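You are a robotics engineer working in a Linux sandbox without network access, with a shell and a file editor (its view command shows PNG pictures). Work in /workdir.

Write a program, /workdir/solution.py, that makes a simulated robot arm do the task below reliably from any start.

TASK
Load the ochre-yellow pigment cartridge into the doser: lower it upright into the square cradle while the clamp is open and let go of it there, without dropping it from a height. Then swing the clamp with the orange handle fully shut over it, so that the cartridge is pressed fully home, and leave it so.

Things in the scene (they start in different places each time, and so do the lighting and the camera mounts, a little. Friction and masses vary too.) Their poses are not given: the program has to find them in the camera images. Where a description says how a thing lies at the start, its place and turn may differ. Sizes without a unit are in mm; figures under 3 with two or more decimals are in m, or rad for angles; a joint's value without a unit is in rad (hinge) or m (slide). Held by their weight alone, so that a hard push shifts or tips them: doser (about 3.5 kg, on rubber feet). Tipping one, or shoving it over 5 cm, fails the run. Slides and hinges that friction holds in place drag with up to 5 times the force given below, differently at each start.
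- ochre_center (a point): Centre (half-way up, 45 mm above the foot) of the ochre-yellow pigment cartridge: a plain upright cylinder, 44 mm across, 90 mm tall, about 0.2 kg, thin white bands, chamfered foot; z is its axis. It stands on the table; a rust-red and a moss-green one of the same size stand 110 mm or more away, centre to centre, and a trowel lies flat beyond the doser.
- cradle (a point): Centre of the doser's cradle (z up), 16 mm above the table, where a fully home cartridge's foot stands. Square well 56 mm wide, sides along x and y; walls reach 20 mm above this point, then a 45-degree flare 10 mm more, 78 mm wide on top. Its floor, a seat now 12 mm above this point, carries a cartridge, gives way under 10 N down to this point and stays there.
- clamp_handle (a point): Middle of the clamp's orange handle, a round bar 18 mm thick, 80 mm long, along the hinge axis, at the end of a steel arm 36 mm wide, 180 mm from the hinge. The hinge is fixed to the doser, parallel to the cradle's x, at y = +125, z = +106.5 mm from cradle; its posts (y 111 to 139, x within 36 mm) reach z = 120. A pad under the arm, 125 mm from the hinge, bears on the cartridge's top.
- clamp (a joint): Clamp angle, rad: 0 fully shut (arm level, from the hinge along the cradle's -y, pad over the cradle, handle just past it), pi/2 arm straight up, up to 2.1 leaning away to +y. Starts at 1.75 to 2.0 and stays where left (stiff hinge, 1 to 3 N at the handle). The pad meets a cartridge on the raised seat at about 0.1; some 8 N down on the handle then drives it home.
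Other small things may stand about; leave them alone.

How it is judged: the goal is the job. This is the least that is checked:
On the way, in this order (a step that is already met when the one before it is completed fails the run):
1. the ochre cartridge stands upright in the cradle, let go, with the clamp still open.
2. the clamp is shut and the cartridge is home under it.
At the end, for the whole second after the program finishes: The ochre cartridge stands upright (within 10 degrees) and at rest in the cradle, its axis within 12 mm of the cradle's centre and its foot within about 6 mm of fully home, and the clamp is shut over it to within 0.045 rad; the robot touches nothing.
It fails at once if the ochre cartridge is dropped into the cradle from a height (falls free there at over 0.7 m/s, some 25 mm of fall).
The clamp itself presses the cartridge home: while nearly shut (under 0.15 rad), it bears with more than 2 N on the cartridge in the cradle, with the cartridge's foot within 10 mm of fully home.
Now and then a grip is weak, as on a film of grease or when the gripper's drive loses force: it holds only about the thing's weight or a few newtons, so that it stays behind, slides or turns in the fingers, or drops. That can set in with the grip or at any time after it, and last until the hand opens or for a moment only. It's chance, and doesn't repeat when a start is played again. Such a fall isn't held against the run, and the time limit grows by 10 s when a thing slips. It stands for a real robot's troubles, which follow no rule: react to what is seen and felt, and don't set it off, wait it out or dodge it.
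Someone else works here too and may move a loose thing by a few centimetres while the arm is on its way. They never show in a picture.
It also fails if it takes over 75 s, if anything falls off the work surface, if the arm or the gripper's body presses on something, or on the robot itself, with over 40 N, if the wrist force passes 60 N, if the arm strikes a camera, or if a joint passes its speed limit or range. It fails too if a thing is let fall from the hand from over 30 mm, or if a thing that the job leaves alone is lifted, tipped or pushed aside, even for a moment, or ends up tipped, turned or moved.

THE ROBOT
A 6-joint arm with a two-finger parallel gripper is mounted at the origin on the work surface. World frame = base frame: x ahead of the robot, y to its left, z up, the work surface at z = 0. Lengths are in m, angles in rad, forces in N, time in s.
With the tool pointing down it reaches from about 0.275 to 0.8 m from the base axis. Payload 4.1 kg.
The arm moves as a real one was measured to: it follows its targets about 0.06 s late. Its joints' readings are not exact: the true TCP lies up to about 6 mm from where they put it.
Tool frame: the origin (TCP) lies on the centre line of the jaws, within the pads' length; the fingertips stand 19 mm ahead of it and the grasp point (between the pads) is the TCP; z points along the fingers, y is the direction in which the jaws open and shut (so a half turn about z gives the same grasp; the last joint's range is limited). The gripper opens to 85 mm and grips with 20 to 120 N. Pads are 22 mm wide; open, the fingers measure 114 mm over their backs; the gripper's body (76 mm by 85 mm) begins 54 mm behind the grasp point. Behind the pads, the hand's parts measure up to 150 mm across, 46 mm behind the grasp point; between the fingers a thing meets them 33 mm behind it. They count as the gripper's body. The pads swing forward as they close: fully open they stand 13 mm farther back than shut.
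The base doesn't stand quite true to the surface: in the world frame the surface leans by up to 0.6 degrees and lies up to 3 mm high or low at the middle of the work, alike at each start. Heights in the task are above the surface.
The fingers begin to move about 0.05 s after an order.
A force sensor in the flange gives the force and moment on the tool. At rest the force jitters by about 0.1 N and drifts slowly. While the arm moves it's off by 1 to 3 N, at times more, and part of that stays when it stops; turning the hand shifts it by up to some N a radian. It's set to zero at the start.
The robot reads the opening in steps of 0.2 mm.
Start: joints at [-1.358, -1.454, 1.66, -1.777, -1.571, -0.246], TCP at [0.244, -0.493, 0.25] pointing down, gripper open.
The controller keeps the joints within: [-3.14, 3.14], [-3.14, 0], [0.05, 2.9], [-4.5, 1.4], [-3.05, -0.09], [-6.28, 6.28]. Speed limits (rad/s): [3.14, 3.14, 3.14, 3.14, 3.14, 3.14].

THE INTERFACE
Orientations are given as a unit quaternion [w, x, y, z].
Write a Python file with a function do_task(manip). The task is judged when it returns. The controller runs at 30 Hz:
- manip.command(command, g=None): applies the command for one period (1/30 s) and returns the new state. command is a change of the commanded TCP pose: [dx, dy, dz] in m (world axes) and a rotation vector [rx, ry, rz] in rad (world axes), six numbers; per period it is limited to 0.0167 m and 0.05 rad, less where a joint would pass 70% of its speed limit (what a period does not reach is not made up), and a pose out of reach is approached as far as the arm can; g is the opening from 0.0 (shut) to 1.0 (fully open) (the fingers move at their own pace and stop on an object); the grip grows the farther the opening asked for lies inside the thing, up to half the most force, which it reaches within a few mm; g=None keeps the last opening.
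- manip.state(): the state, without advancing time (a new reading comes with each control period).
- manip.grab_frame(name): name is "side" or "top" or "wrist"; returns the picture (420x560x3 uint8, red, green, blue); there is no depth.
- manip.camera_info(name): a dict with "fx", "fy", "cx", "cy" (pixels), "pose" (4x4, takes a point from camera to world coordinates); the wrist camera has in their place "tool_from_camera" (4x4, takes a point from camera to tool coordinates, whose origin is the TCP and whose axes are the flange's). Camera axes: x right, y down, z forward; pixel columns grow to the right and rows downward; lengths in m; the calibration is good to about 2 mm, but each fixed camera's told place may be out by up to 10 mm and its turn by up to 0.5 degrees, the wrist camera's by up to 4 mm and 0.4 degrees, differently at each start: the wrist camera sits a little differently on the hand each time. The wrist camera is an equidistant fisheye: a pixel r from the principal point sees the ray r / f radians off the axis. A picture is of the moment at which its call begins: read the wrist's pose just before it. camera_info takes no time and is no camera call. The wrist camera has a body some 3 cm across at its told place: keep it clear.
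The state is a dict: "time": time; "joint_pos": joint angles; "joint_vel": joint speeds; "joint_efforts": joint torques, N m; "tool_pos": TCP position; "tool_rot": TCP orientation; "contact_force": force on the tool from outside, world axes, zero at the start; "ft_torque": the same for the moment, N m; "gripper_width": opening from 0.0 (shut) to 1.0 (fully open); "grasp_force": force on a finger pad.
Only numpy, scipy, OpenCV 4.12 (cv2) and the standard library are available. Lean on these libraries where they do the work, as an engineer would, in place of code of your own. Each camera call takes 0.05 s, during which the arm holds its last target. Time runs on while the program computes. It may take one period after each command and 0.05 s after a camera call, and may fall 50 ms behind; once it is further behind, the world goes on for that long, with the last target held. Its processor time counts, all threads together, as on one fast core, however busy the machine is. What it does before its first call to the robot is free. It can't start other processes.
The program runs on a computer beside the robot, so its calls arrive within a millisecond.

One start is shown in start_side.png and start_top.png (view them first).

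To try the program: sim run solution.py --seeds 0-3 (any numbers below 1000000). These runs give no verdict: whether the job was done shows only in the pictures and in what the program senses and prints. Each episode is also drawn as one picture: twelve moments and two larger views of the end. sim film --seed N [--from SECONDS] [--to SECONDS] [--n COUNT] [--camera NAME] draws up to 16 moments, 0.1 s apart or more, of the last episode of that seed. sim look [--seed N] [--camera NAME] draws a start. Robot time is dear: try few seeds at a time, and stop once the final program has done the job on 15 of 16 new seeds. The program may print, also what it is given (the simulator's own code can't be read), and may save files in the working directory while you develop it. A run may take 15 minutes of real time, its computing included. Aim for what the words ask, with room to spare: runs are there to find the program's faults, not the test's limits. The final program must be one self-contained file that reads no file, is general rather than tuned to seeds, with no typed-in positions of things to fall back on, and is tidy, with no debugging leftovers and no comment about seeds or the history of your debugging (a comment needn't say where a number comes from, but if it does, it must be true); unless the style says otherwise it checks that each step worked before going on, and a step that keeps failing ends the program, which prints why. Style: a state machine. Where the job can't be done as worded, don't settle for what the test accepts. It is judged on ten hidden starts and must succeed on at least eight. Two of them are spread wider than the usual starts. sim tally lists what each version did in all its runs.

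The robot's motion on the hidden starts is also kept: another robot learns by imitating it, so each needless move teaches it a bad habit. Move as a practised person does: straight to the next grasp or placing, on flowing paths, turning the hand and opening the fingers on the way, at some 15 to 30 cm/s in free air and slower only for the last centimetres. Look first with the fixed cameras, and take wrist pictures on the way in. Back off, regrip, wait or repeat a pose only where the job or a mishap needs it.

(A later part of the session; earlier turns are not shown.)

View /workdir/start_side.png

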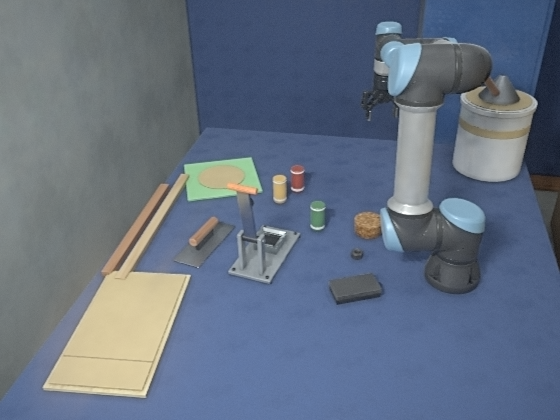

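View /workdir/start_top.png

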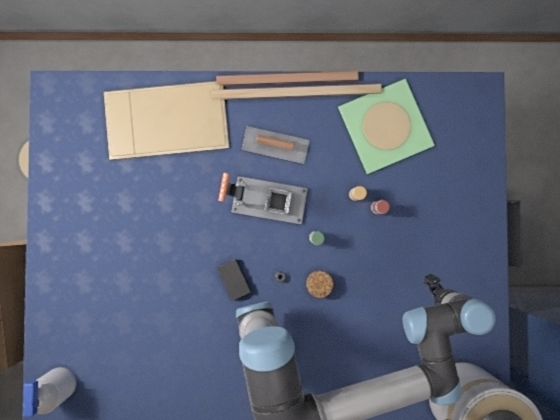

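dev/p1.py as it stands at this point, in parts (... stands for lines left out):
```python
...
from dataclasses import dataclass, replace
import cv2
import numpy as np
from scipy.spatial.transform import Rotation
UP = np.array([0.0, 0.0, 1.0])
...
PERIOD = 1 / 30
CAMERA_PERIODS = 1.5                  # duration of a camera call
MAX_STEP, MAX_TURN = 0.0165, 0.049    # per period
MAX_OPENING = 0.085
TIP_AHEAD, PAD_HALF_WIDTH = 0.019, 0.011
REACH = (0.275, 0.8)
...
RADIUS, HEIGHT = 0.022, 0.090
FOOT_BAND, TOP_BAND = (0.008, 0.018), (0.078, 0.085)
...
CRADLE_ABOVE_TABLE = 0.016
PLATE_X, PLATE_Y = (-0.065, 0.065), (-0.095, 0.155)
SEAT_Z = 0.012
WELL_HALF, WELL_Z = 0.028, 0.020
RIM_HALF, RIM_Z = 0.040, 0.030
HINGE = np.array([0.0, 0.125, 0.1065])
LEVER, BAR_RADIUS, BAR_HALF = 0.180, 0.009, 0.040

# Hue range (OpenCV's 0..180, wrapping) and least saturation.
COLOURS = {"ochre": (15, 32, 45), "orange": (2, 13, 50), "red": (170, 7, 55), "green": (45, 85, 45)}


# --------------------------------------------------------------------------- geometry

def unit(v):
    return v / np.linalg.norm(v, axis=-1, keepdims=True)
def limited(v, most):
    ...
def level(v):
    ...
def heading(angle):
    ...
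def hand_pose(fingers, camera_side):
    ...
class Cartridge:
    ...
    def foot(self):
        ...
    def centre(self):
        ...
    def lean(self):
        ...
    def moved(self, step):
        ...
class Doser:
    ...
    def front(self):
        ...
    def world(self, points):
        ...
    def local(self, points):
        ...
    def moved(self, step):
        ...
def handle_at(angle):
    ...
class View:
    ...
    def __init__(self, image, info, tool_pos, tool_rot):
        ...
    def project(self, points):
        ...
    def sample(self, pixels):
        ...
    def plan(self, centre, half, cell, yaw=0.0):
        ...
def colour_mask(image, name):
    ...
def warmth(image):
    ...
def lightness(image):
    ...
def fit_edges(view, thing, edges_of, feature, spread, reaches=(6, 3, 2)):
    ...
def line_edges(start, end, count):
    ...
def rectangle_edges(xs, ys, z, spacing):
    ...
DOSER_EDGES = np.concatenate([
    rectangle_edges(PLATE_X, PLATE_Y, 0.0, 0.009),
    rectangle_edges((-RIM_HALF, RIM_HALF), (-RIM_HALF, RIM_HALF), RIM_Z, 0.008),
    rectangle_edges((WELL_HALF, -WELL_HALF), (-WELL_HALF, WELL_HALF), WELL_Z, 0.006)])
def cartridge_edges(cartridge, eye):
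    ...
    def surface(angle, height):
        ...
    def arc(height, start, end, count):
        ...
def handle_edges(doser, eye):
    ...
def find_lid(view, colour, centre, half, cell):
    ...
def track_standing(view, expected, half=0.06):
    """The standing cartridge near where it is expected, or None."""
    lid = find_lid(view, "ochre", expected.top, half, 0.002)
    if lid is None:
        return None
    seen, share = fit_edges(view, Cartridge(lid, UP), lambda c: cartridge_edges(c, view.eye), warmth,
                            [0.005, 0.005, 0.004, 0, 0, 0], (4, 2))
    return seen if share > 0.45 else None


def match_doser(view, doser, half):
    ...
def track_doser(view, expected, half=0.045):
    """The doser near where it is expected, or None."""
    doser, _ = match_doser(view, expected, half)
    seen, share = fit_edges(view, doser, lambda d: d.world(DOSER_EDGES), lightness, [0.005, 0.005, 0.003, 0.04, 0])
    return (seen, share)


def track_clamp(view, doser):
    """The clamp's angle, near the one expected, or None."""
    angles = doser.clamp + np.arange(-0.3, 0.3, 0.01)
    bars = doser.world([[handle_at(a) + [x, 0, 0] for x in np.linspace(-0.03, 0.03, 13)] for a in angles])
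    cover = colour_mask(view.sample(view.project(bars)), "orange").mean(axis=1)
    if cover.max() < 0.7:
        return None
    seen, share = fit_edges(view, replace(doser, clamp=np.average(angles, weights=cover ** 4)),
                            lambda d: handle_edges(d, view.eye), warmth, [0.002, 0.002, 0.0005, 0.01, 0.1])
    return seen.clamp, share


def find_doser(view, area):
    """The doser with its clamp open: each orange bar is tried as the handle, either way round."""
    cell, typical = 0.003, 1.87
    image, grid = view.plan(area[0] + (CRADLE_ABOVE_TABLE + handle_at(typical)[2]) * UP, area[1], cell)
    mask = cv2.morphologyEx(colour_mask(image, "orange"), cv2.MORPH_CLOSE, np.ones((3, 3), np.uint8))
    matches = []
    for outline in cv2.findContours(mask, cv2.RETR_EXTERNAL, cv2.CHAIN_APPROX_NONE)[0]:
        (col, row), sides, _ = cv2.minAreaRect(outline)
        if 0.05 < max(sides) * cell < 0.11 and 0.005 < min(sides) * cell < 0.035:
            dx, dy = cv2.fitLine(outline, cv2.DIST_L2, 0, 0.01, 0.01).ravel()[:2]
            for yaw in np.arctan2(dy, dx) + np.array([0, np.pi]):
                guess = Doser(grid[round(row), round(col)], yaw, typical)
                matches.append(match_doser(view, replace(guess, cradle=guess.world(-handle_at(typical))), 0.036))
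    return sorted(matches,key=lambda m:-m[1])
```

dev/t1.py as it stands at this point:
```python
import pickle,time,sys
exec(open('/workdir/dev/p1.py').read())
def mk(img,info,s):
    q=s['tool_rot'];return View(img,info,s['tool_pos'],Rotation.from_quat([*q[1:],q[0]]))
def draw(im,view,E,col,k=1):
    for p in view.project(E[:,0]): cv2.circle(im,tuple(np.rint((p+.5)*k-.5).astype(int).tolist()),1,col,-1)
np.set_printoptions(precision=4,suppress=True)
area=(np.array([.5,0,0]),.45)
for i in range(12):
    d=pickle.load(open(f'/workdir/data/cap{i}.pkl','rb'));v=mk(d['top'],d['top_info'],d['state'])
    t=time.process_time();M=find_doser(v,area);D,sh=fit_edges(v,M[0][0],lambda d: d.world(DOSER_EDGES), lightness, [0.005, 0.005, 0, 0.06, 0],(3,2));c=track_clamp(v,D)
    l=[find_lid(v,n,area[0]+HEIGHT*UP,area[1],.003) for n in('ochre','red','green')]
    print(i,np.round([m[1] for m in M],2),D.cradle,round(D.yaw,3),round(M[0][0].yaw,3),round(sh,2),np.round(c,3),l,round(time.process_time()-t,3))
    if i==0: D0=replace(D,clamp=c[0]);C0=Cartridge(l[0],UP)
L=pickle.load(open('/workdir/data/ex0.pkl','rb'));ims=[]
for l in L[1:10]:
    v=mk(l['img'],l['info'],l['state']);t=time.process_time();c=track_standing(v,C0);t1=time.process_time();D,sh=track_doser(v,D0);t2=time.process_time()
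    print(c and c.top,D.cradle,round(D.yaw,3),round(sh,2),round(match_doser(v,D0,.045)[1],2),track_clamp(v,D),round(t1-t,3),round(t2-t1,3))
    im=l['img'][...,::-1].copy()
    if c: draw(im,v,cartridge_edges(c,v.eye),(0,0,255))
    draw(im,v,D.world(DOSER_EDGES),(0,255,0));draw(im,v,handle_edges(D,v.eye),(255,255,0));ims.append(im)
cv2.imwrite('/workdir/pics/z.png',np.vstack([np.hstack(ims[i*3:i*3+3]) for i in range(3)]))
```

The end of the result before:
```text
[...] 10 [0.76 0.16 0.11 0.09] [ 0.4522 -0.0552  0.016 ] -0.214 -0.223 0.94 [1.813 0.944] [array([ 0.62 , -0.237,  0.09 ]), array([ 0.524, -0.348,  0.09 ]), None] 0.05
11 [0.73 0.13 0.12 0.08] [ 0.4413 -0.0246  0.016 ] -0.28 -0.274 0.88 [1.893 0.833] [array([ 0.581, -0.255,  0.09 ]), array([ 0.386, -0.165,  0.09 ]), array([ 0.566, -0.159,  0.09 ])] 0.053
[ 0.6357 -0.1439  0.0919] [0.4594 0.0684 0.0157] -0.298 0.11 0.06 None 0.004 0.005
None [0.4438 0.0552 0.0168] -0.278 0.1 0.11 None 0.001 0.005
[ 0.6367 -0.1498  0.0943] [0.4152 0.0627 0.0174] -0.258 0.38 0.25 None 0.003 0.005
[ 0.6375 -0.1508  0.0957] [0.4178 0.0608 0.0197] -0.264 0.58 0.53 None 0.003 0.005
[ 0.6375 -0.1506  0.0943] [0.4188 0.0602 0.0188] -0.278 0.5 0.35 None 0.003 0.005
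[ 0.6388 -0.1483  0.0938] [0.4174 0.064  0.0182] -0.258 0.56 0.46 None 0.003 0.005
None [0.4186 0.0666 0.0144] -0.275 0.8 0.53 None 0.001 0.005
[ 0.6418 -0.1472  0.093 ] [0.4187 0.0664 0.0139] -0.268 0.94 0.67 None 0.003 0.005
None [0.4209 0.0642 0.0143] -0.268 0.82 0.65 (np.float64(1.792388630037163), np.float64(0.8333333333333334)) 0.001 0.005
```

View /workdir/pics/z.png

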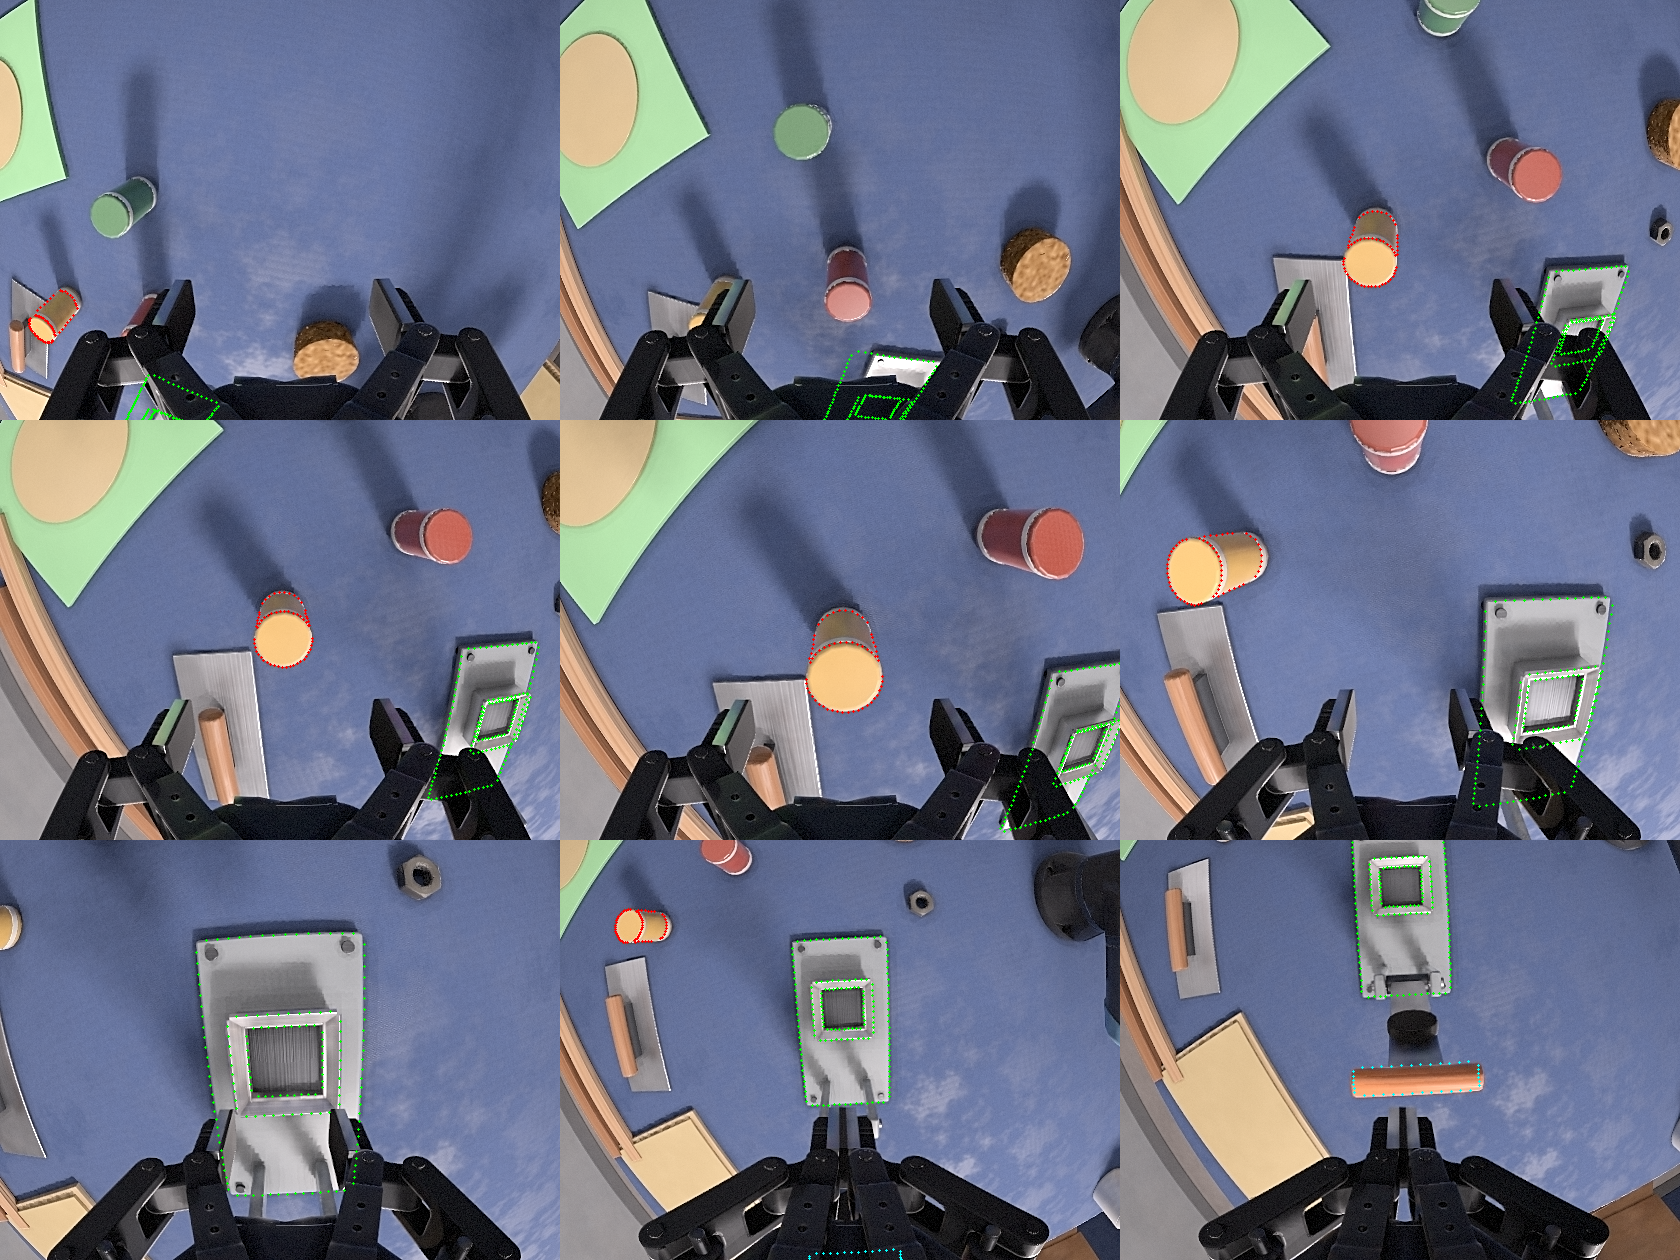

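```bash
cd /workdir; python3 - <<'E'
s=open('dev/p1.py').read()
s=s.replace('''    return (seen, share)
''','''    return seen if share > 0.45 else None
''').replace('''    return seen.clamp, share
''','''    return seen if share > 0.5 else None
''').replace('''    """The clamp's angle, near the one expected, or None."""''','''    """The doser with the clamp's angle measured near the one expected, or None."""''').replace('''    return sorted(matches,key=lambda m:-m[1])
''','''    doser, score = max(matches, key=lambda match: match[1], default=(None, 0))
    if score < 0.4:
        return None
    doser, _ = fit_edges(view, doser, lambda d: d.world(DOSER_EDGES), lightness, [0.005, 0.005, 0, 0.06, 0], (3, 2))
    return track_clamp(view, doser)
''').replace('(45, 85, 45)','(45, 90, 25)')
open('dev/p1.py','w').write(s)
E
cat > dev/p2.py <<'E'


# --------------------------------------------------------------------------- motion

class Arm:
    """The robot, with the pose last asked of it."""

    def __init__(self, manip):
        self.manip = manip
        self.state = manip.state()
        self.pos, self.rot = self.tool_pos, self.tool_rot
        self.grip = None

    @property
    def tool_pos(self):
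        return np.array(self.state["tool_pos"])

    @property
    def tool_rot(self):
        return Rotation.from_quat(self.state["tool_rot"], scalar_first=True)

    @property
    def force(self):
        return np.array(self.state["contact_force"])

    @property
    def opening(self):
        return self.state["gripper_width"] * MAX_OPENING

    def set_opening(self, width):
        self.grip = width / MAX_OPENING

    def step(self, pos=None, rot=None):
        """One control period towards a pose; what is not given is held."""
        move = np.zeros(3) if pos is None else limited(pos - self.pos, MAX_STEP)
        turn = np.zeros(3) if rot is None else limited((rot * self.rot.inv()).as_rotvec(), MAX_TURN)
        self.state = self.manip.command([*move, *turn], self.grip)
        self.pos, self.rot = self.pos + move, Rotation.from_rotvec(turn) * self.rot

    def look(self, camera):
        self.state = self.manip.state()
        return View(self.manip.grab_frame(camera), self.manip.camera_info(camera), self.tool_pos, self.tool_rot)


class Motion:
    """A flowing move through waypoints, which can be steered and slowed under way.

    Each leg is (point, speed, rounding): rounding is how far from the point the
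    path may begin to bend into the next leg. The hand turns to rot over the
    given part of the path.
    """

    def __init__(self, arm, legs, rot=None, turning=(0.0, 0.7), start_speed=0.0):
        self.arm = arm
        self.points, speeds = self.rounded_path(arm.pos, legs)
        steps = np.diff(self.points, axis=0)
        lengths = np.linalg.norm(steps, axis=1)
        self.arc = np.append(0, np.cumsum(lengths))
        self.rot, self.turning = arm.rot, np.array(turning) * self.arc[-1]
        self.turn = np.zeros(3) if rot is None else (rot * arm.rot.inv()).as_rotvec()

        bend = np.pad(np.linalg.norm(np.diff(unit(steps), axis=0), axis=1) / lengths[1:], 1)
        turn_rate = np.linalg.norm(self.turn) * np.gradient(self.turned(self.arc), self.arc)
        squared = np.min([speeds ** 2, ACCELERATION / (bend + 1e-9), (TURN_SPEED / (turn_rate + 1e-9)) ** 2], axis=0)
        squared[[0, -1]] = start_speed ** 2, 0
        gain = 2 * ACCELERATION * self.arc
        squared = np.minimum.accumulate(squared - gain) + gain
        squared = np.minimum.accumulate((squared + gain)[::-1])[::-1] - gain
        speeds = np.sqrt(np.maximum(squared, 1e-8))
        self.times = np.append(0, np.cumsum(2 * lengths / (speeds[:-1] + speeds[1:])))

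        self.time, self.owed = 0.0, 0.0
        self.pace = self.wanted_pace = 1.0
        self.shift, self.shift_rate, self.wanted_shift = np.zeros((3, 3))

    @staticmethod
    def rounded_path(start, legs):
        corners = [start] + [np.asarray(leg[0], float) for leg in legs]
        points, speeds = [start], [legs[0][1]]

        def curve(via, end, first_speed, last_speed):
            begin = points[-1]
            length = np.linalg.norm(via - begin) + np.linalg.norm(end - via)
            if length > 1e-5:
                u = np.linspace(0, 1, int(length / 0.001) + 3)[1:, None]
                points.extend((1 - u) ** 2 * begin + 2 * u * (1 - u) * via + u ** 2 * end)
                speeds.extend(first_speed + (last_speed - first_speed) * u[:, 0])

        for i, (_, speed, rounding) in enumerate(legs, 1):
            corner, last = corners[i], i == len(legs)
            entry = corner + limited(points[-1] - corner, 0 if last else rounding)
            curve((points[-1] + entry) / 2, entry, speed, speed)
            if not last:
                ahead = corners[i + 1] - corner
                room = np.linalg.norm(ahead) * rounding / (rounding + legs[i][2] + 1e-9)
                curve(corner, corner + limited(ahead, min(rounding, room)), speed, legs[i][1])
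        return np.array(points), np.array(speeds)

    def turned(self, arc):
        u = np.clip((arc - self.turning[0]) / (self.turning[1] - self.turning[0]), 0, 1)
        return u * u * (3 - 2 * u)

    @property
    def travelled(self):
        return np.interp(self.time, self.times, self.arc)

    @property
    def remaining(self):
        return self.arc[-1] - self.travelled

    @property
    def off_course(self):
        return np.linalg.norm(self.wanted_shift - self.shift)

    @property
    def done(self):
        return self.time >= self.times[-1] and self.off_course < 0.001

    def aim(self, end):
        """Steer the rest of the path so that it ends at another point."""
        self.wanted_shift = end - self.points[-1]

    def advance(self, periods=1.0):
        dt, self.owed = (periods + self.owed) * PERIOD, 0.0
        self.pace += 0.4 * (self.wanted_pace - self.pace)
        self.time += self.pace * dt
        pull = STEERING_RATE ** 2 * (self.wanted_shift - self.shift)
        self.shift_rate = (self.shift_rate + pull * dt) / (1 + STEERING_RATE * dt) ** 2
        self.shift = self.shift + self.shift_rate * dt
        arc = self.travelled
        pos = np.array([np.interp(arc, self.arc, axis) for axis in self.points.T]) + self.shift
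        self.arm.step(pos, Rotation.from_rotvec(self.turned(arc) * self.turn) * self.rot)

    def look(self):
        """A wrist picture. The steps before and after it are longer, so that the hand keeps going."""
        self.advance(1 + CAMERA_PERIODS / 2)
        self.owed = CAMERA_PERIODS / 2
        return self.arm.look("wrist")

    def run(self):
        while not self.done:
            self.advance()


ACCELERATION, TURN_SPEED, STEERING_RATE = 0.8, 1.0, 14.0
FAST, NEAR, TOUCH = 0.27, 0.12, 0.03
GRASP_DEPTH = 0.020
WORK_AREA = (np.array([0.52, 0.0, 0.0]), 0.45)


class Failure(Exception):
    pass


class Job:
    def __init__(self, manip):
        self.arm = Arm(manip)

    def run(self):
        state = self.survey
        while state:
            print(f"{self.arm.state['time']:5.1f} s  {state.__name__}")
            state = state()

    def survey(self):
        view = self.arm.look("top")
        self.doser = find_doser(view, WORK_AREA)
        ochre, *others = [find_lid(view, c, WORK_AREA[0] + HEIGHT * UP, WORK_AREA[1], 0.003) for c in ("ochre", "red", "green")]
        self.cartridge = Cartridge(ochre, UP)
        self.others = [o for o in others if o is not None]
        print(self.doser, ochre, others)
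        return self.reach

    def reach(self):
        arm = self.arm
        top = self.cartridge.top
        motion = Motion(arm, [(top + 0.10 * UP, FAST, 0.07), (top - GRASP_DEPTH * UP, 0.16, 0)], hand_pose(-UP, self.doser.front))
        marks = [0.22, 0.15, 0.10, 0.06, 0.035]
        while not motion.done:
            if marks and motion.remaining < marks[0]:
                marks.pop(0)
                seen = track_standing(motion.look(), Cartridge(level(self.cartridge.top) + HEIGHT * UP, UP))
                print('  seen', seen and seen.top.round(4))
                if seen:
                    self.cartridge = seen
                    motion.aim(level(seen.top) + (HEIGHT - GRASP_DEPTH) * UP)
            else:
                motion.advance()
        return self.grasp

    def grasp(self):
        arm = self.arm
        arm.set_opening(0.03)
        for _ in range(30):
            arm.step()
            if arm.state["grasp_force"] > 40:
                break
        return self.carry

    def held(self, view):
        expected = Cartridge(view.tool_pos + view.tool_rot.apply(self.in_hand), UP)
        seen = track_standing(view, expected, 0.02)
        if seen:
            self.in_hand = view.tool_rot.inv().apply(seen.top - view.tool_pos)
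        print('  held', seen and self.in_hand.round(4), self.arm.force.round(1))

    def carry(self):
        arm = self.arm
        self.in_hand = np.array([0, 0, -GRASP_DEPTH])
        end = lambda: self.doser.world([0, 0, SEAT_Z + HEIGHT]) - arm.rot.apply(self.in_hand) - 0.008 * UP
        e = end()
        z = arm.pos[2] + 0.125
        motion = Motion(arm, [(level(arm.pos) + z * UP, FAST, 0.04), (level(e) + z * UP, FAST, 0.05), (e + 0.016 * UP, NEAR, 0), (e, TOUCH, 0)])
        last = -1
        base = None
        while not motion.done:
            if motion.time - last > 0.25 and motion.remaining > 0.035:
                last = motion.time
                view = motion.look()
                self.held(view)
                seen = track_doser(view, self.doser)
                print('  doser', seen)
                if seen:
                    self.doser = seen
                motion.aim(end())
            else:
                motion.advance()
            if motion.remaining > 0.03:
                base = arm.force
            elif (arm.force - base)[2] > 3:
                break
        print('touch', motion.remaining, arm.tool_pos - end(), arm.force - base)
        return self.release

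    def release(self):
        arm = self.arm
        arm.set_opening(0.07)
        p = arm.tool_pos
        for _ in range(15):
            arm.step(p)
            if arm.opening > 0.054:
                break
        return self.go_behind

    def go_behind(self):
        arm = self.arm
        d = self.doser
        h = handle_at(d.clamp)
        end = lambda: self.doser.world(handle_at(self.doser.clamp) + [0, 0.035, 0.010])
        motion = Motion(arm, [(arm.pos + 0.09 * UP, FAST, 0.04), (d.world(h + [0, -0.06, 0.06]), FAST, 0.05), (d.world(h + [0, 0.035, 0.06]), FAST, 0.03), (end(), NEAR, 0)],
                        hand_pose(-UP, d.front))
        marks = [0.25, 0.18, 0.085, 0.05]
        while not motion.done:
            if arm.pos[2] > 0.16:
                arm.set_opening(0)
            if marks and motion.remaining < marks[0]:
                marks.pop(0)
                view = motion.look()
                seen = track_doser(view, self.doser)
                print('  doser', seen)
                self.doser = seen or self.doser
                if len(marks) < 2:
                    seen = track_clamp(view, self.doser)
                    print('  clamp', seen)
                    self.doser = seen or self.doser
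                motion.aim(end())
            else:
                motion.advance()
        return self.swing

    def swing(self):
        arm, d = self.arm, self.doser
        legs = []
        for a in np.arange(d.clamp, 0.17, -0.04):
            phi = np.interp(a, [0.6, 1.1], [np.pi / 2, 0])
            y = np.interp(a, [0.2, 0.6], [0, PAD_HALF_WIDTH]) + BAR_RADIUS * np.cos(phi)
            z = TIP_AHEAD - np.interp(a, [1.1, 1.7], [0, 0.009]) + BAR_RADIUS * np.sin(phi)
            legs.append((d.world(handle_at(a) + [0, y, z]), 0.06 if a > d.clamp - 0.03 else 0.17, 0.003))
        legs.append((d.world(handle_at(-0.06) + [0, 0, TIP_AHEAD + BAR_RADIUS]), TOUCH, 0))
        motion = Motion(arm, legs)
        base = arm.force
        while not motion.done:
            motion.advance()
            if np.linalg.norm(arm.force - base) > 35:
                break
        print('pressed', d.local(arm.tool_pos) - handle_at(0) - [0, 0, TIP_AHEAD + BAR_RADIUS])
        return self.withdraw

    def withdraw(self):
        arm = self.arm
        Motion(arm, [(arm.pos + 0.06 * UP, FAST, 0)]).run()
        view = arm.look("wrist")
        print(track_doser(view, self.doser), track_clamp(view, replace(self.doser, clamp=0.0)))


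def do_task(manip):
    Job(manip).run()
E
cat dev/p1.py dev/p2.py > solution.py
cat > dev/log.py <<'E'
"""Development harness: runs solution.py and records everything it senses."""
import pickle, sys, types, numpy as np
sol=types.ModuleType('sol');sys.modules['sol']=sol
exec(compile(open('/workdir/solution.py').read(),'solution.py','exec'),sol.__dict__)
class Proxy:
    def __init__(s,m): s.m=m;s.states=[];s.frames=[];s.cmds=[];s.lines=[]
    def command(s,c,g=None):
        r=s.m.command(c,g);s.states.append(r);s.cmds.append((list(c),g));return r
    def state(s): return s.m.state()
    def camera_info(s,n): return s.m.camera_info(n)
    def grab_frame(s,n):
        st=s.m.state();im=s.m.grab_frame(n);s.frames.append(dict(state=st,name=n,img=im,info=s.m.camera_info(n)));return im
def record(p,run):
    key='%08d'%(int(abs(p.camera_info('top')['pose'][0,3])*1e8));print('key',key)
    try: run(p)
    finally: pickle.dump(dict(states=p.states,frames=p.frames,cmds=p.cmds),open('/workdir/data/run_%s.pkl'%key,'wb'))
def do_task(m): record(Proxy(m),sol.do_task)
E
cat > dev/run.sh <<'E'
#!/bin/bash
cd /workdir; sim run ${2:-dev/log.py} --seeds $1 > dev/last.log 2>&1; cat dev/last.log >> dev/all.log
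python3 - <<'P'
import re,os
t=open('/workdir/dev/last.log').read()
for s,k in re.findall(r'seed (\d+): .*?key (\d+)',t,re.S):
    if os.path.exists(f'/workdir/data/run_{k}.pkl'): os.rename(f'/workdir/data/run_{k}.pkl',f'/workdir/data/run{s}.pkl')
P
cat dev/last.log
E
chmod +x dev/run.sh; python3 -c "import matplotlib; print(matplotlib.__version__)"; dev/run.sh 0-1
```

```text
seed 0: ran (13.2 s, 0.07 s of it while the program computed)
  peaks (forces smoothed over 0.04 s; joint_speed as a share of its limit): {'wrist_N': 38.08, 'joint_speed': 0.38}
  printed:
    key 44241268
      0.0 s  survey
    Doser(cradle=array([0.42648634, 0.06336819, 0.01600464]), yaw=np.float64(-0.2949725590016183), clamp=np.float64(1.7838215423888137)) [ 0.64  -0.156  0.09 ] [array([ 0.493, -0.192,  0.09 ]), array([ 0.523, -0.348,  0.09 ])]
      0.0 s  reach
      seen [ 0.637  -0.1469  0.0914]
      seen [ 0.6368 -0.1494  0.0937]
      seen [ 0.6373 -0.1504  0.0946]
      seen [ 0.6374 -0.1503  0.0937]
      seen [ 0.6374 -0.1502  0.0929]
      3.0 s  grasp
      3.3 s  carry
      held [-0.0004  0.0018 -0.021 ] [ 4.6 -3.   0.3]
      doser None
      held [-0.0004  0.0019 -0.0208] [ 3.6 -2.4 -8.7]
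      doser None
      held [-0.0003  0.0018 -0.021 ] [ 5.2 -3.8 -4.3]
      doser Doser(cradle=array([0.41807874, 0.06053582, 0.01983742]), yaw=np.float64(-0.26124201470678465), clamp=np.float64(1.7838215423888137))
      held [-0.0002  0.0016 -0.0212] [ 9.1 -8.5 -1. ]
      doser Doser(cradle=array([0.41781974, 0.06082117, 0.02088762]), yaw=np.float64(-0.256505562769189), clamp=np.float64(1.7838215423888137))
      held [ 0.      0.0017 -0.0216] [ 7.7 -5.8 -3.4]
      doser Doser(cradle=array([0.41777359, 0.0627307 , 0.01980237]), yaw=np.float64(-0.26570275587558057), clamp=np.float64(1.7838215423888137))
      held [ 0.0003  0.0019 -0.022 ] [ 7.4 -7.7 -2.4]
      doser Doser(cradle=array([0.41772143, 0.06432978, 0.01866247]), yaw=np.float64(-0.26377442816982444), clamp=np.float64(1.7838215423888137))
      held [-0.0001  0.0017 -0.0216] [ 8.  -6.9 -1.4]
      doser Doser(cradle=array([0.41817224, 0.06551482, 0.01727148]), yaw=np.float64(-0.2809467112924906), clamp=np.float64(1.7838215423888137))
      held [-0.0001  0.0018 -0.0213] [ 5.1 -3.8  2.1]
      doser Doser(cradle=array([0.41827446, 0.06653067, 0.0138054 ]), yaw=np.float64(-0.27152898725672237), clamp=np.float64(1.7838215423888137))
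      held [ 0.0001  0.0018 -0.022 ] [ 3.1 -2.8  0.3]
      doser Doser(cradle=array([0.41858715, 0.06656521, 0.01342727]), yaw=np.float64(-0.2704694651249264), clamp=np.float64(1.7838215423888137))
    touch 0.0125046976768316 [-2.95043143e-04 -2.76574798e-05  1.37750497e-02] [-1.8345812  -0.09902042  8.29397616]
      5.9 s  release
      6.0 s  go_behind
      doser Doser(cradle=array([0.41921229, 0.06597641, 0.01281827]), yaw=np.float64(-0.26923505533142245), clamp=np.float64(1.7838215423888137))
      doser Doser(cradle=array([0.41965642, 0.0657801 , 0.01291934]), yaw=np.float64(-0.26877988466089375), clamp=np.float64(1.7838215423888137))
      doser Doser(cradle=array([0.42047466, 0.06451663, 0.01271483]), yaw=np.float64(-0.26903209335746175), clamp=np.float64(1.7838215423888137))
      clamp Doser(cradle=array([0.42155089, 0.06440875, 0.01276521]), yaw=np.float64(-0.2730361739671835), clamp=np.float64(1.7978716167980608))
      doser Doser(cradle=array([0.42111879, 0.06457228, 0.01288579]), yaw=np.float64(-0.2680925409682307), clamp=np.float64(1.7978716167980608))
      clamp Doser(cradle=array([0.4225531 , 0.0643395 , 0.01293368]), yaw=np.float64(-0.2757991870087506), clamp=np.float64(1.7863547533966255))
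      8.1 s  swing
    pressed [0.00052281 0.00088559 0.00028084]
     11.3 s  withdraw
    Doser(cradle=array([0.41632278, 0.05890895, 0.01239355]), yaw=np.float64(-0.2762879911998013), clamp=np.float64(1.7863547533966255)) Doser(cradle=array([0.42319632, 0.06337513, 0.01293624]), yaw=np.float64(-0.27721259704908724), clamp=np.float64(-0.08807631193584502))
seed 1: ran (13.04 s, 0.07 s of it while the program computed)
  peaks (forces smoothed over 0.04 s; joint_speed as a share of its limit): {'wrist_N': 41.11, 'joint_speed': 0.31}
  printed:
    key 41997106
      0.0 s  survey
    Doser(cradle=array([0.52258067, 0.17571233, 0.01600624]), yaw=np.float64(0.2714642185900808), clamp=np.float64(1.8491632675662677)) [ 0.451 -0.075  0.09 ] [array([ 0.499, -0.294,  0.09 ]), array([ 0.574, -0.183,  0.09 ])]
      0.0 s  reach
      seen None
      seen [ 0.461  -0.0861  0.0936]
      seen [ 0.4616 -0.0868  0.0938]
      seen [ 0.4619 -0.0868  0.0929]
      seen [ 0.4618 -0.0868  0.0921]
      2.8 s  grasp
      3.1 s  carry
      held [ 0.0005 -0.0019 -0.0221] [ 0.7  0.5 -0.5]
      doser None
      held [ 0.0004 -0.0019 -0.022 ] [-0.7 -0.6 -8.7]
      doser None
      held [ 0.0005 -0.002  -0.0222] [-0.2 -2.9 -4. ]
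      doser None
      held [ 0.0004 -0.0019 -0.0218] [-3.6 -7.5 -2.4]
      doser None
      held [-0.     -0.0019 -0.0211] [-0.9 -6.2 -2.4]
      doser None
      held [ 0.0001 -0.0019 -0.0215] [-0.2 -5.7 -2. ]
      doser None
      held [-0.0002 -0.0021 -0.021 ] [-0.9 -2.8  0.5]
      doser Doser(cradle=array([0.52973788, 0.16654796, 0.01425768]), yaw=np.float64(0.2941622514575878), clamp=np.float64(1.8491632675662677))
      held [-0.0002 -0.0021 -0.0209] [-1.  -0.2 -0. ]
      doser Doser(cradle=array([0.52989073, 0.16632903, 0.01305967]), yaw=np.float64(0.2919411123850163), clamp=np.float64(1.8491632675662677))
      held [-0.0001 -0.002  -0.021 ] [-1.2 -0.2  0.1]
      doser Doser(cradle=array([0.53020464, 0.16613407, 0.01350795]), yaw=np.float64(0.29372606654656574), clamp=np.float64(1.8491632675662677))
    touch 0.012090439832613209 [-2.98619960e-04  4.58754534e-05  1.31751717e-02] [-3.13968869  0.45497106 10.25843638]
      5.6 s  release
      5.8 s  go_behind
      doser Doser(cradle=array([0.53049681, 0.16632632, 0.01289139]), yaw=np.float64(0.28965631879638687), clamp=np.float64(1.8491632675662677))
      doser Doser(cradle=array([0.53074562, 0.16630091, 0.01189784]), yaw=np.float64(0.28967409060706634), clamp=np.float64(1.8491632675662677))
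      doser Doser(cradle=array([0.53180805, 0.16557351, 0.01231282]), yaw=np.float64(0.2902508576352101), clamp=np.float64(1.8491632675662677))
      clamp Doser(cradle=array([0.53266925, 0.16612436, 0.0123599 ]), yaw=np.float64(0.28568911702058897), clamp=np.float64(1.8896809755999782))
      doser Doser(cradle=array([0.53247138, 0.16559583, 0.01293326]), yaw=np.float64(0.29002531905873363), clamp=np.float64(1.8896809755999782))
      clamp Doser(cradle=array([0.5335728 , 0.16617286, 0.01298419]), yaw=np.float64(0.2868966357319058), clamp=np.float64(1.8768585203916222))
      7.8 s  swing
    pressed [0.00061205 0.00073192 0.00152021]
     11.1 s  withdraw
    None Doser(cradle=array([0.53379961, 0.16585834, 0.01298996]), yaw=np.float64(0.28462846277988013), clamp=np.float64(-0.06338947033811865))
seed 0 drawn, picture: /workdir/pics/film_16_0.png
seed 1 drawn, picture: /workdir/pics/film_16_1.png
2 run
Traceback (most recent call last):
  File "<string>", line 1, in <module>
    import matplotlib; print(matplotlib.__version__)
    ^^^^^^^^^^^^^^^^^
ModuleNotFoundError: No module named 'matplotlib'
```

View /workdir/pics/film_16_0.png

```bash
cd /workdir; cat > dev/plot.py <<'E'
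import pickle,sys,cv2,numpy as np
def panel(t,ys,lo,hi,name,step):
    im=np.full((220,1800,3),255,'u1');X=lambda t_:(40+(t_-t[0])/(t[-1]-t[0])*1750);Y=lambda y:210-(y-lo)/(hi-lo)*200
    for g in np.arange(np.ceil(lo/step)*step,hi,step): cv2.line(im,(40,int(Y(g))),(1800,int(Y(g))),(225,)*3);cv2.putText(im,'%g'%round(g,3),(0,int(Y(g))),0,.35,(0,0,0))
    for g in np.arange(np.ceil(t[0]),t[-1]): cv2.line(im,(int(X(g)),0),(int(X(g)),220),(225,)*3);cv2.putText(im,'%d'%g,(int(X(g)),218),0,.4,(0,0,0))
    for y,c in zip(ys,[(0,0,255),(0,160,0),(255,0,0),(0,0,0)]): cv2.polylines(im,[np.column_stack([X(t),Y(y)]).astype('i4')],False,c,1,cv2.LINE_AA)
    cv2.putText(im,name,(60,15),0,.5,(0,0,0));return im
out=[]
for s in sys.argv[1:]:
    d=pickle.load(open(f'/workdir/data/run{s}.pkl','rb'));S=d['states'];t=np.array([x['time'] for x in S]);P=np.array([x['tool_pos'] for x in S]);F=np.array([x['contact_force'] for x in S])
    V=np.gradient(P,t+np.arange(len(t))*1e-7,axis=0)
    out+=[panel(t,[*V.T,np.linalg.norm(V,axis=1)],-.35,.4,s+' vel',.1),panel(t,[*F.T,np.array([x['grasp_force'] for x in S])/10],-15,45,s+' force',5)]
cv2.imwrite('/workdir/pics/z.png',np.vstack(out))
E
python3 dev/plot.py 0 1; python3 - <<'E'
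import pickle,numpy as np
np.set_printoptions(precision=4,suppress=True,linewidth=150)
d=pickle.load(open('/workdir/data/run0.pkl','rb'))
for s in d['states']:
    if 2.9<s['time']<3.7 or 5.4<s['time']<6.3 or 10.3<s['time']<11.6: print(round(s['time'],3),s['tool_pos'],s['contact_force'].round(1),round(s['gripper_width']*85,1),round(s['grasp_force'],1))
E
```

View /workdir/pics/z.png

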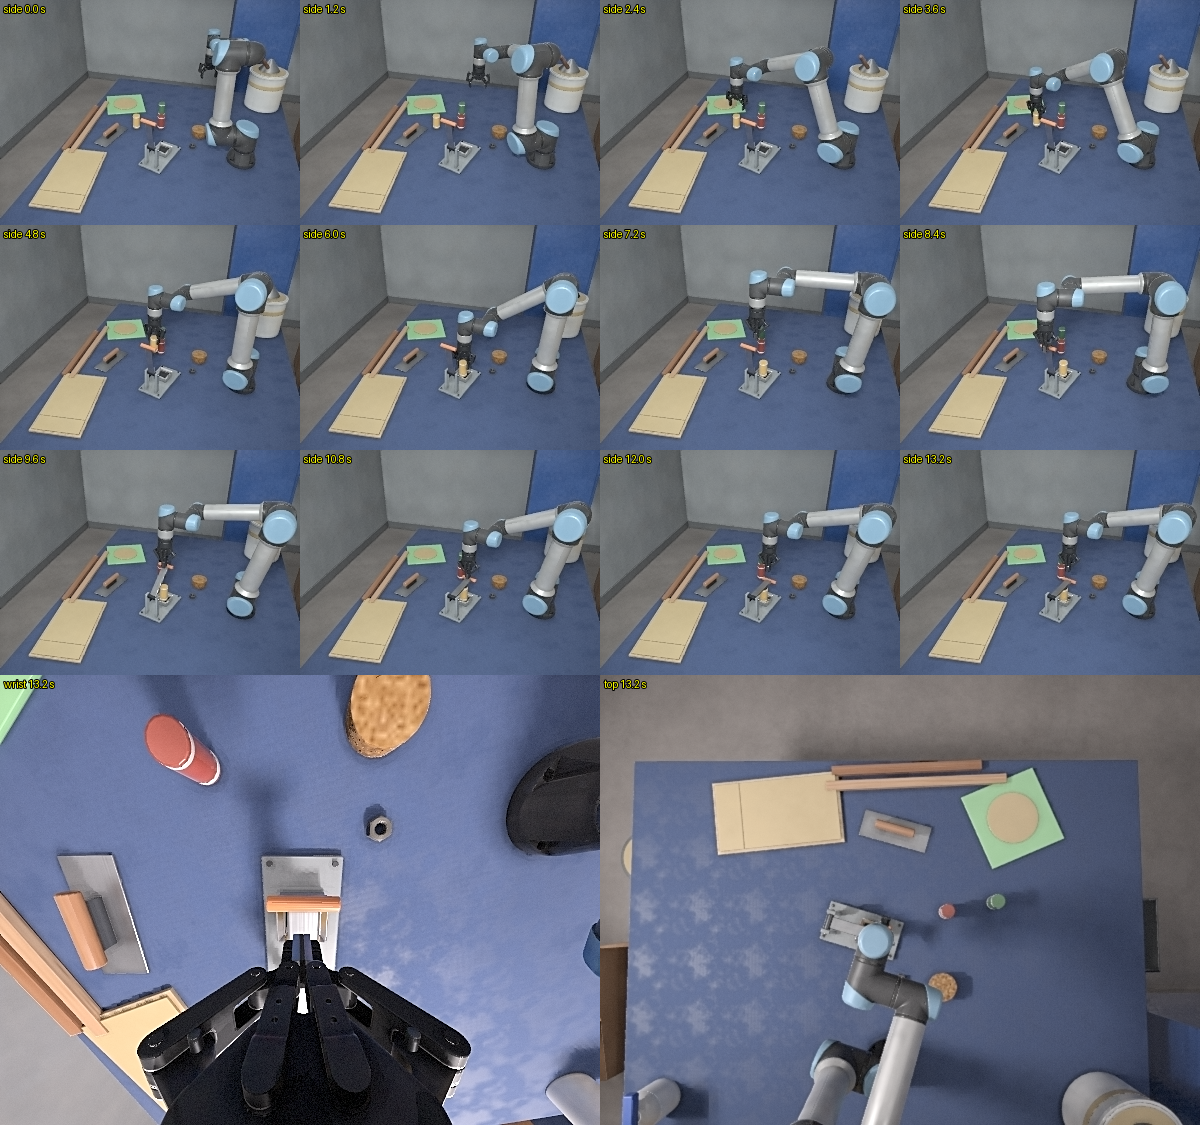

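```text
2.933 [ 0.6371 -0.1502  0.071 ] [ 4.4 -2.2 -0.9] 85.0 0.0
2.967 [ 0.6371 -0.1502  0.07  ] [ 4.1 -2.2 -0.2] 85.0 0.0
3.0 [ 0.6372 -0.1502  0.0697] [ 4.  -2.7 -0.3] 85.0 0.0
3.033 [ 0.6372 -0.1502  0.0697] [ 4.3 -2.5 -0.2] 83.6 0.0
3.067 [ 0.6373 -0.1502  0.0698] [ 4.2 -2.3  0.1] 79.5 0.0
3.1 [ 0.6373 -0.1502  0.0699] [ 4.4 -2.1  0.1] 75.1 0.0
3.133 [ 0.6374 -0.1502  0.0699] [ 4.2 -2.3 -0.2] 70.6 0.0
3.167 [ 0.6374 -0.1503  0.07  ] [ 4.1 -2.3 -0.3] 66.0 0.0
3.2 [ 0.6374 -0.1503  0.07  ] [ 4.2 -2.5 -0. ] 61.2 0.0
3.233 [ 0.6374 -0.1502  0.07  ] [ 4.2 -2.5 -0.4] 56.3 0.0
3.267 [ 0.6374 -0.1503  0.07  ] [ 4.4 -2.3 -0. ] 51.4 0.0
3.3 [ 0.6374 -0.1503  0.07  ] [ 5.4 -2.8  1.1] 46.2 0.6
3.333 [ 0.6375 -0.1503  0.0702] [ 2.2 -2.   5.9] 42.7 60.2
3.367 [ 0.6375 -0.1503  0.0705] [ 4.6 -3.   0.3] 42.7 60.6
3.45 [ 0.6373 -0.1502  0.0716] [ 3.8 -2.3 -4.4] 42.5 61.0
3.483 [ 0.6372 -0.1502  0.0734] [ 3.4 -1.7 -4.4] 42.5 61.0
3.517 [ 0.6374 -0.1503  0.0765] [ 4.2 -2.1 -4.1] 42.5 61.0
3.55 [ 0.6377 -0.1505  0.0806] [ 4.3 -3.  -4.2] 42.5 61.0
3.583 [ 0.6379 -0.1506  0.0855] [ 4.1 -2.6 -3.7] 42.5 61.0
3.617 [ 0.638  -0.1507  0.0912] [ 3.6 -2.8 -4.7] 42.5 61.0
3.65 [ 0.6381 -0.1507  0.0983] [ 3.6 -2.4 -8.7] 42.5 61.1
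5.433 [0.4197 0.0654 0.1474] [ 3.6 -2.4 -2.7] 42.5 61.4
5.467 [0.4197 0.0656 0.1429] [ 3.3 -2.3 -2.2] 42.5 61.4
5.5 [0.4198 0.0657 0.1383] [ 3.1 -2.8  0.3] 42.5 61.3
5.583 [0.4194 0.0659 0.1286] [ 2.8 -2.3  2.1] 42.5 61.3
5.617 [0.4202 0.0658 0.1248] [ 4.2 -2.2 -0.8] 42.5 61.4
5.65 [0.4201 0.0659 0.12  ] [ 3.3 -2.4 -2. ] 42.5 61.4
5.683 [0.42   0.066  0.1155] [ 4.2 -2.2 -1.7] 42.5 61.4
5.717 [0.4201 0.066  0.1113] [ 4.4 -3.2 -2.1] 42.5 61.4
5.75 [0.42   0.0661 0.1074] [ 4.1 -2.8 -2.7] 42.5 61.4
5.783 [0.42   0.0661 0.1042] [ 4.1 -3.2 -3. ] 42.5 61.4
5.817 [0.42   0.0661 0.1019] [ 4.  -2.5 -3.1] 42.5 61.4
5.85 [0.42   0.0662 0.1003] [ 4.1 -2.5 -2.8] 42.5 61.4
5.883 [0.4201 0.0661 0.0992] [ 2.4 -2.3  7.5] 42.5 62.1
5.917 [0.4203 0.0661 0.0987] [ 2.9 -2.5  6. ] 42.5 62.1
5.95 [0.4201 0.0661 0.0988] [ 3.7 -2.5 -1.9] 44.0 3.2
5.983 [0.4201 0.0661 0.099 ] [ 3.9 -2.5  0.5] 48.5 0.0
6.017 [0.4201 0.0661 0.0992] [ 3.9 -2.3  0.3] 53.2 0.0
6.05 [0.4201 0.0661 0.0992] [ 3.9 -2.6  0.2] 58.1 0.0
6.083 [0.4201 0.0661 0.0992] [ 4.  -2.3 -0.7] 62.9 0.0
6.117 [0.42   0.0661 0.0997] [ 3.9 -2.3 -0.8] 67.7 0.0
6.15 [0.42   0.0661 0.1006] [ 4.1 -2.4 -0.9] 69.8 0.0
6.183 [0.4199 0.0662 0.1023] [ 3.8 -2.6 -0.9] 69.9 0.0
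6.217 [0.4199 0.0661 0.1049] [ 3.9 -3.6 -1.2] 69.9 0.0
6.25 [0.4199 0.0661 0.1085] [ 3.3 -2.6 -1.2] 69.9 0.0
6.283 [0.4199 0.0662 0.113 ] [ 2.9 -2.6 -1.3] 69.9 0.0
10.317 [0.4085 0.0146 0.1758] [4.3 3.1 3.7] -0.0 2.9
10.35 [0.4085 0.0145 0.1749] [4.1 2.5 3.7] -0.0 2.8
10.383 [0.4085 0.0144 0.1739] [3.7 2.4 3.9] -0.0 2.7
10.417 [0.4084 0.0143 0.1729] [3.7 2.  4.4] -0.0 2.6
10.45 [0.4084 0.0142 0.1719] [3.5 1.9 3.9] -0.0 2.6
10.483 [0.4084 0.0141 0.1709] [3.8 1.2 4.3] -0.0 2.5
10.517 [0.4084 0.014  0.1699] [3.2 0.6 4.3] -0.0 2.4
10.55 [0.4083 0.0139 0.1689] [3.3 0.3 4.7] -0.0 2.4
10.583 [0.4083 0.0138 0.168 ] [ 3.  -0.2  4.7] -0.0 2.3
10.617 [0.4083 0.0137 0.167 ] [ 3.1 -0.7  4.7] -0.0 2.3
10.65 [0.4083 0.0136 0.166 ] [ 3.  -1.   5.8] -0.0 2.7
10.683 [0.4083 0.0135 0.1651] [ 1.8 -0.5  9.9] -0.0 4.3
10.717 [0.4084 0.0134 0.1642] [ 1.1 -0.9 10.2] -0.0 4.2
10.75 [0.4084 0.0133 0.1632] [ 0.6 -1.2  9.8] -0.0 4.2
10.783 [0.4083 0.0132 0.1622] [ 0.3 -1.6  9.6] -0.0 4.2
10.817 [0.4083 0.0132 0.1612] [ 0.5 -1.9  9.6] -0.0 4.1
10.85 [0.4083 0.0131 0.1602] [ 0.4 -1.8  9.4] -0.0 4.1
10.883 [0.4083 0.013  0.1592] [ 0.5 -1.8  9.9] -0.0 4.1
10.917 [0.4082 0.0129 0.1582] [ 0.9 -2.1  9.4] -0.0 4.1
10.95 [0.4082 0.0128 0.1572] [ 0.9 -2.2  9.3] -0.0 4.0
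10.983 [0.4082 0.0128 0.1563] [ 0.8 -2.3  9.3] -0.0 4.0
11.017 [0.4082 0.0127 0.1552] [ 0.7 -2.5  9.4] -0.0 4.0
11.05 [0.4082 0.0126 0.1542] [ 0.9 -2.2  9.5] -0.0 4.0
11.083 [0.4081 0.0126 0.1532] [ 0.4 -2.7  8.9] -0.0 4.1
11.117 [0.4081 0.0125 0.1522] [-0.1 -2.8  9.3] -0.0 4.1
11.15 [0.4081 0.0124 0.1512] [ 0.  -2.2  9.2] -0.0 4.1
11.183 [0.4081 0.0124 0.1502] [-0.1 -2.  10. ] -0.0 4.6
11.217 [0.4081 0.0123 0.1493] [-0.5 -1.7  9.9] -0.0 4.7
11.25 [0.4081 0.0123 0.1483] [-2.9 -1.  22.5] -0.0 10.2
11.283 [0.4083 0.0121 0.1477] [-8.5  0.3 35.3] -0.0 16.0
11.317 [0.4085 0.012  0.1473] [-11.3   0.9  42.2] -0.0 19.2
11.35 [0.4084 0.012  0.1474] [-7.6  0.  29.5] -0.0 13.4
11.383 [0.4082 0.0121 0.148 ] [-1.6 -1.6 12.8] -0.0 6.0
11.417 [0.4079 0.0122 0.1492] [ 3.7 -3.  -2.3] -0.0 0.0
11.45 [0.4077 0.0123 0.1515] [ 3.8 -2.7 -2.4] -0.0 0.0
11.483 [0.4076 0.0123 0.1548] [ 3.7 -2.3 -2.4] 0.0 0.0
11.517 [0.4076 0.0123 0.1593] [ 3.8 -2.6 -2. ] 0.0 0.0
11.55 [0.4076 0.0123 0.1646] [ 3.7 -2.3 -1.7] 0.0 0.0
11.583 [0.4076 0.0123 0.1709] [ 3.5 -2.1 -1.3] 0.0 0.0
```

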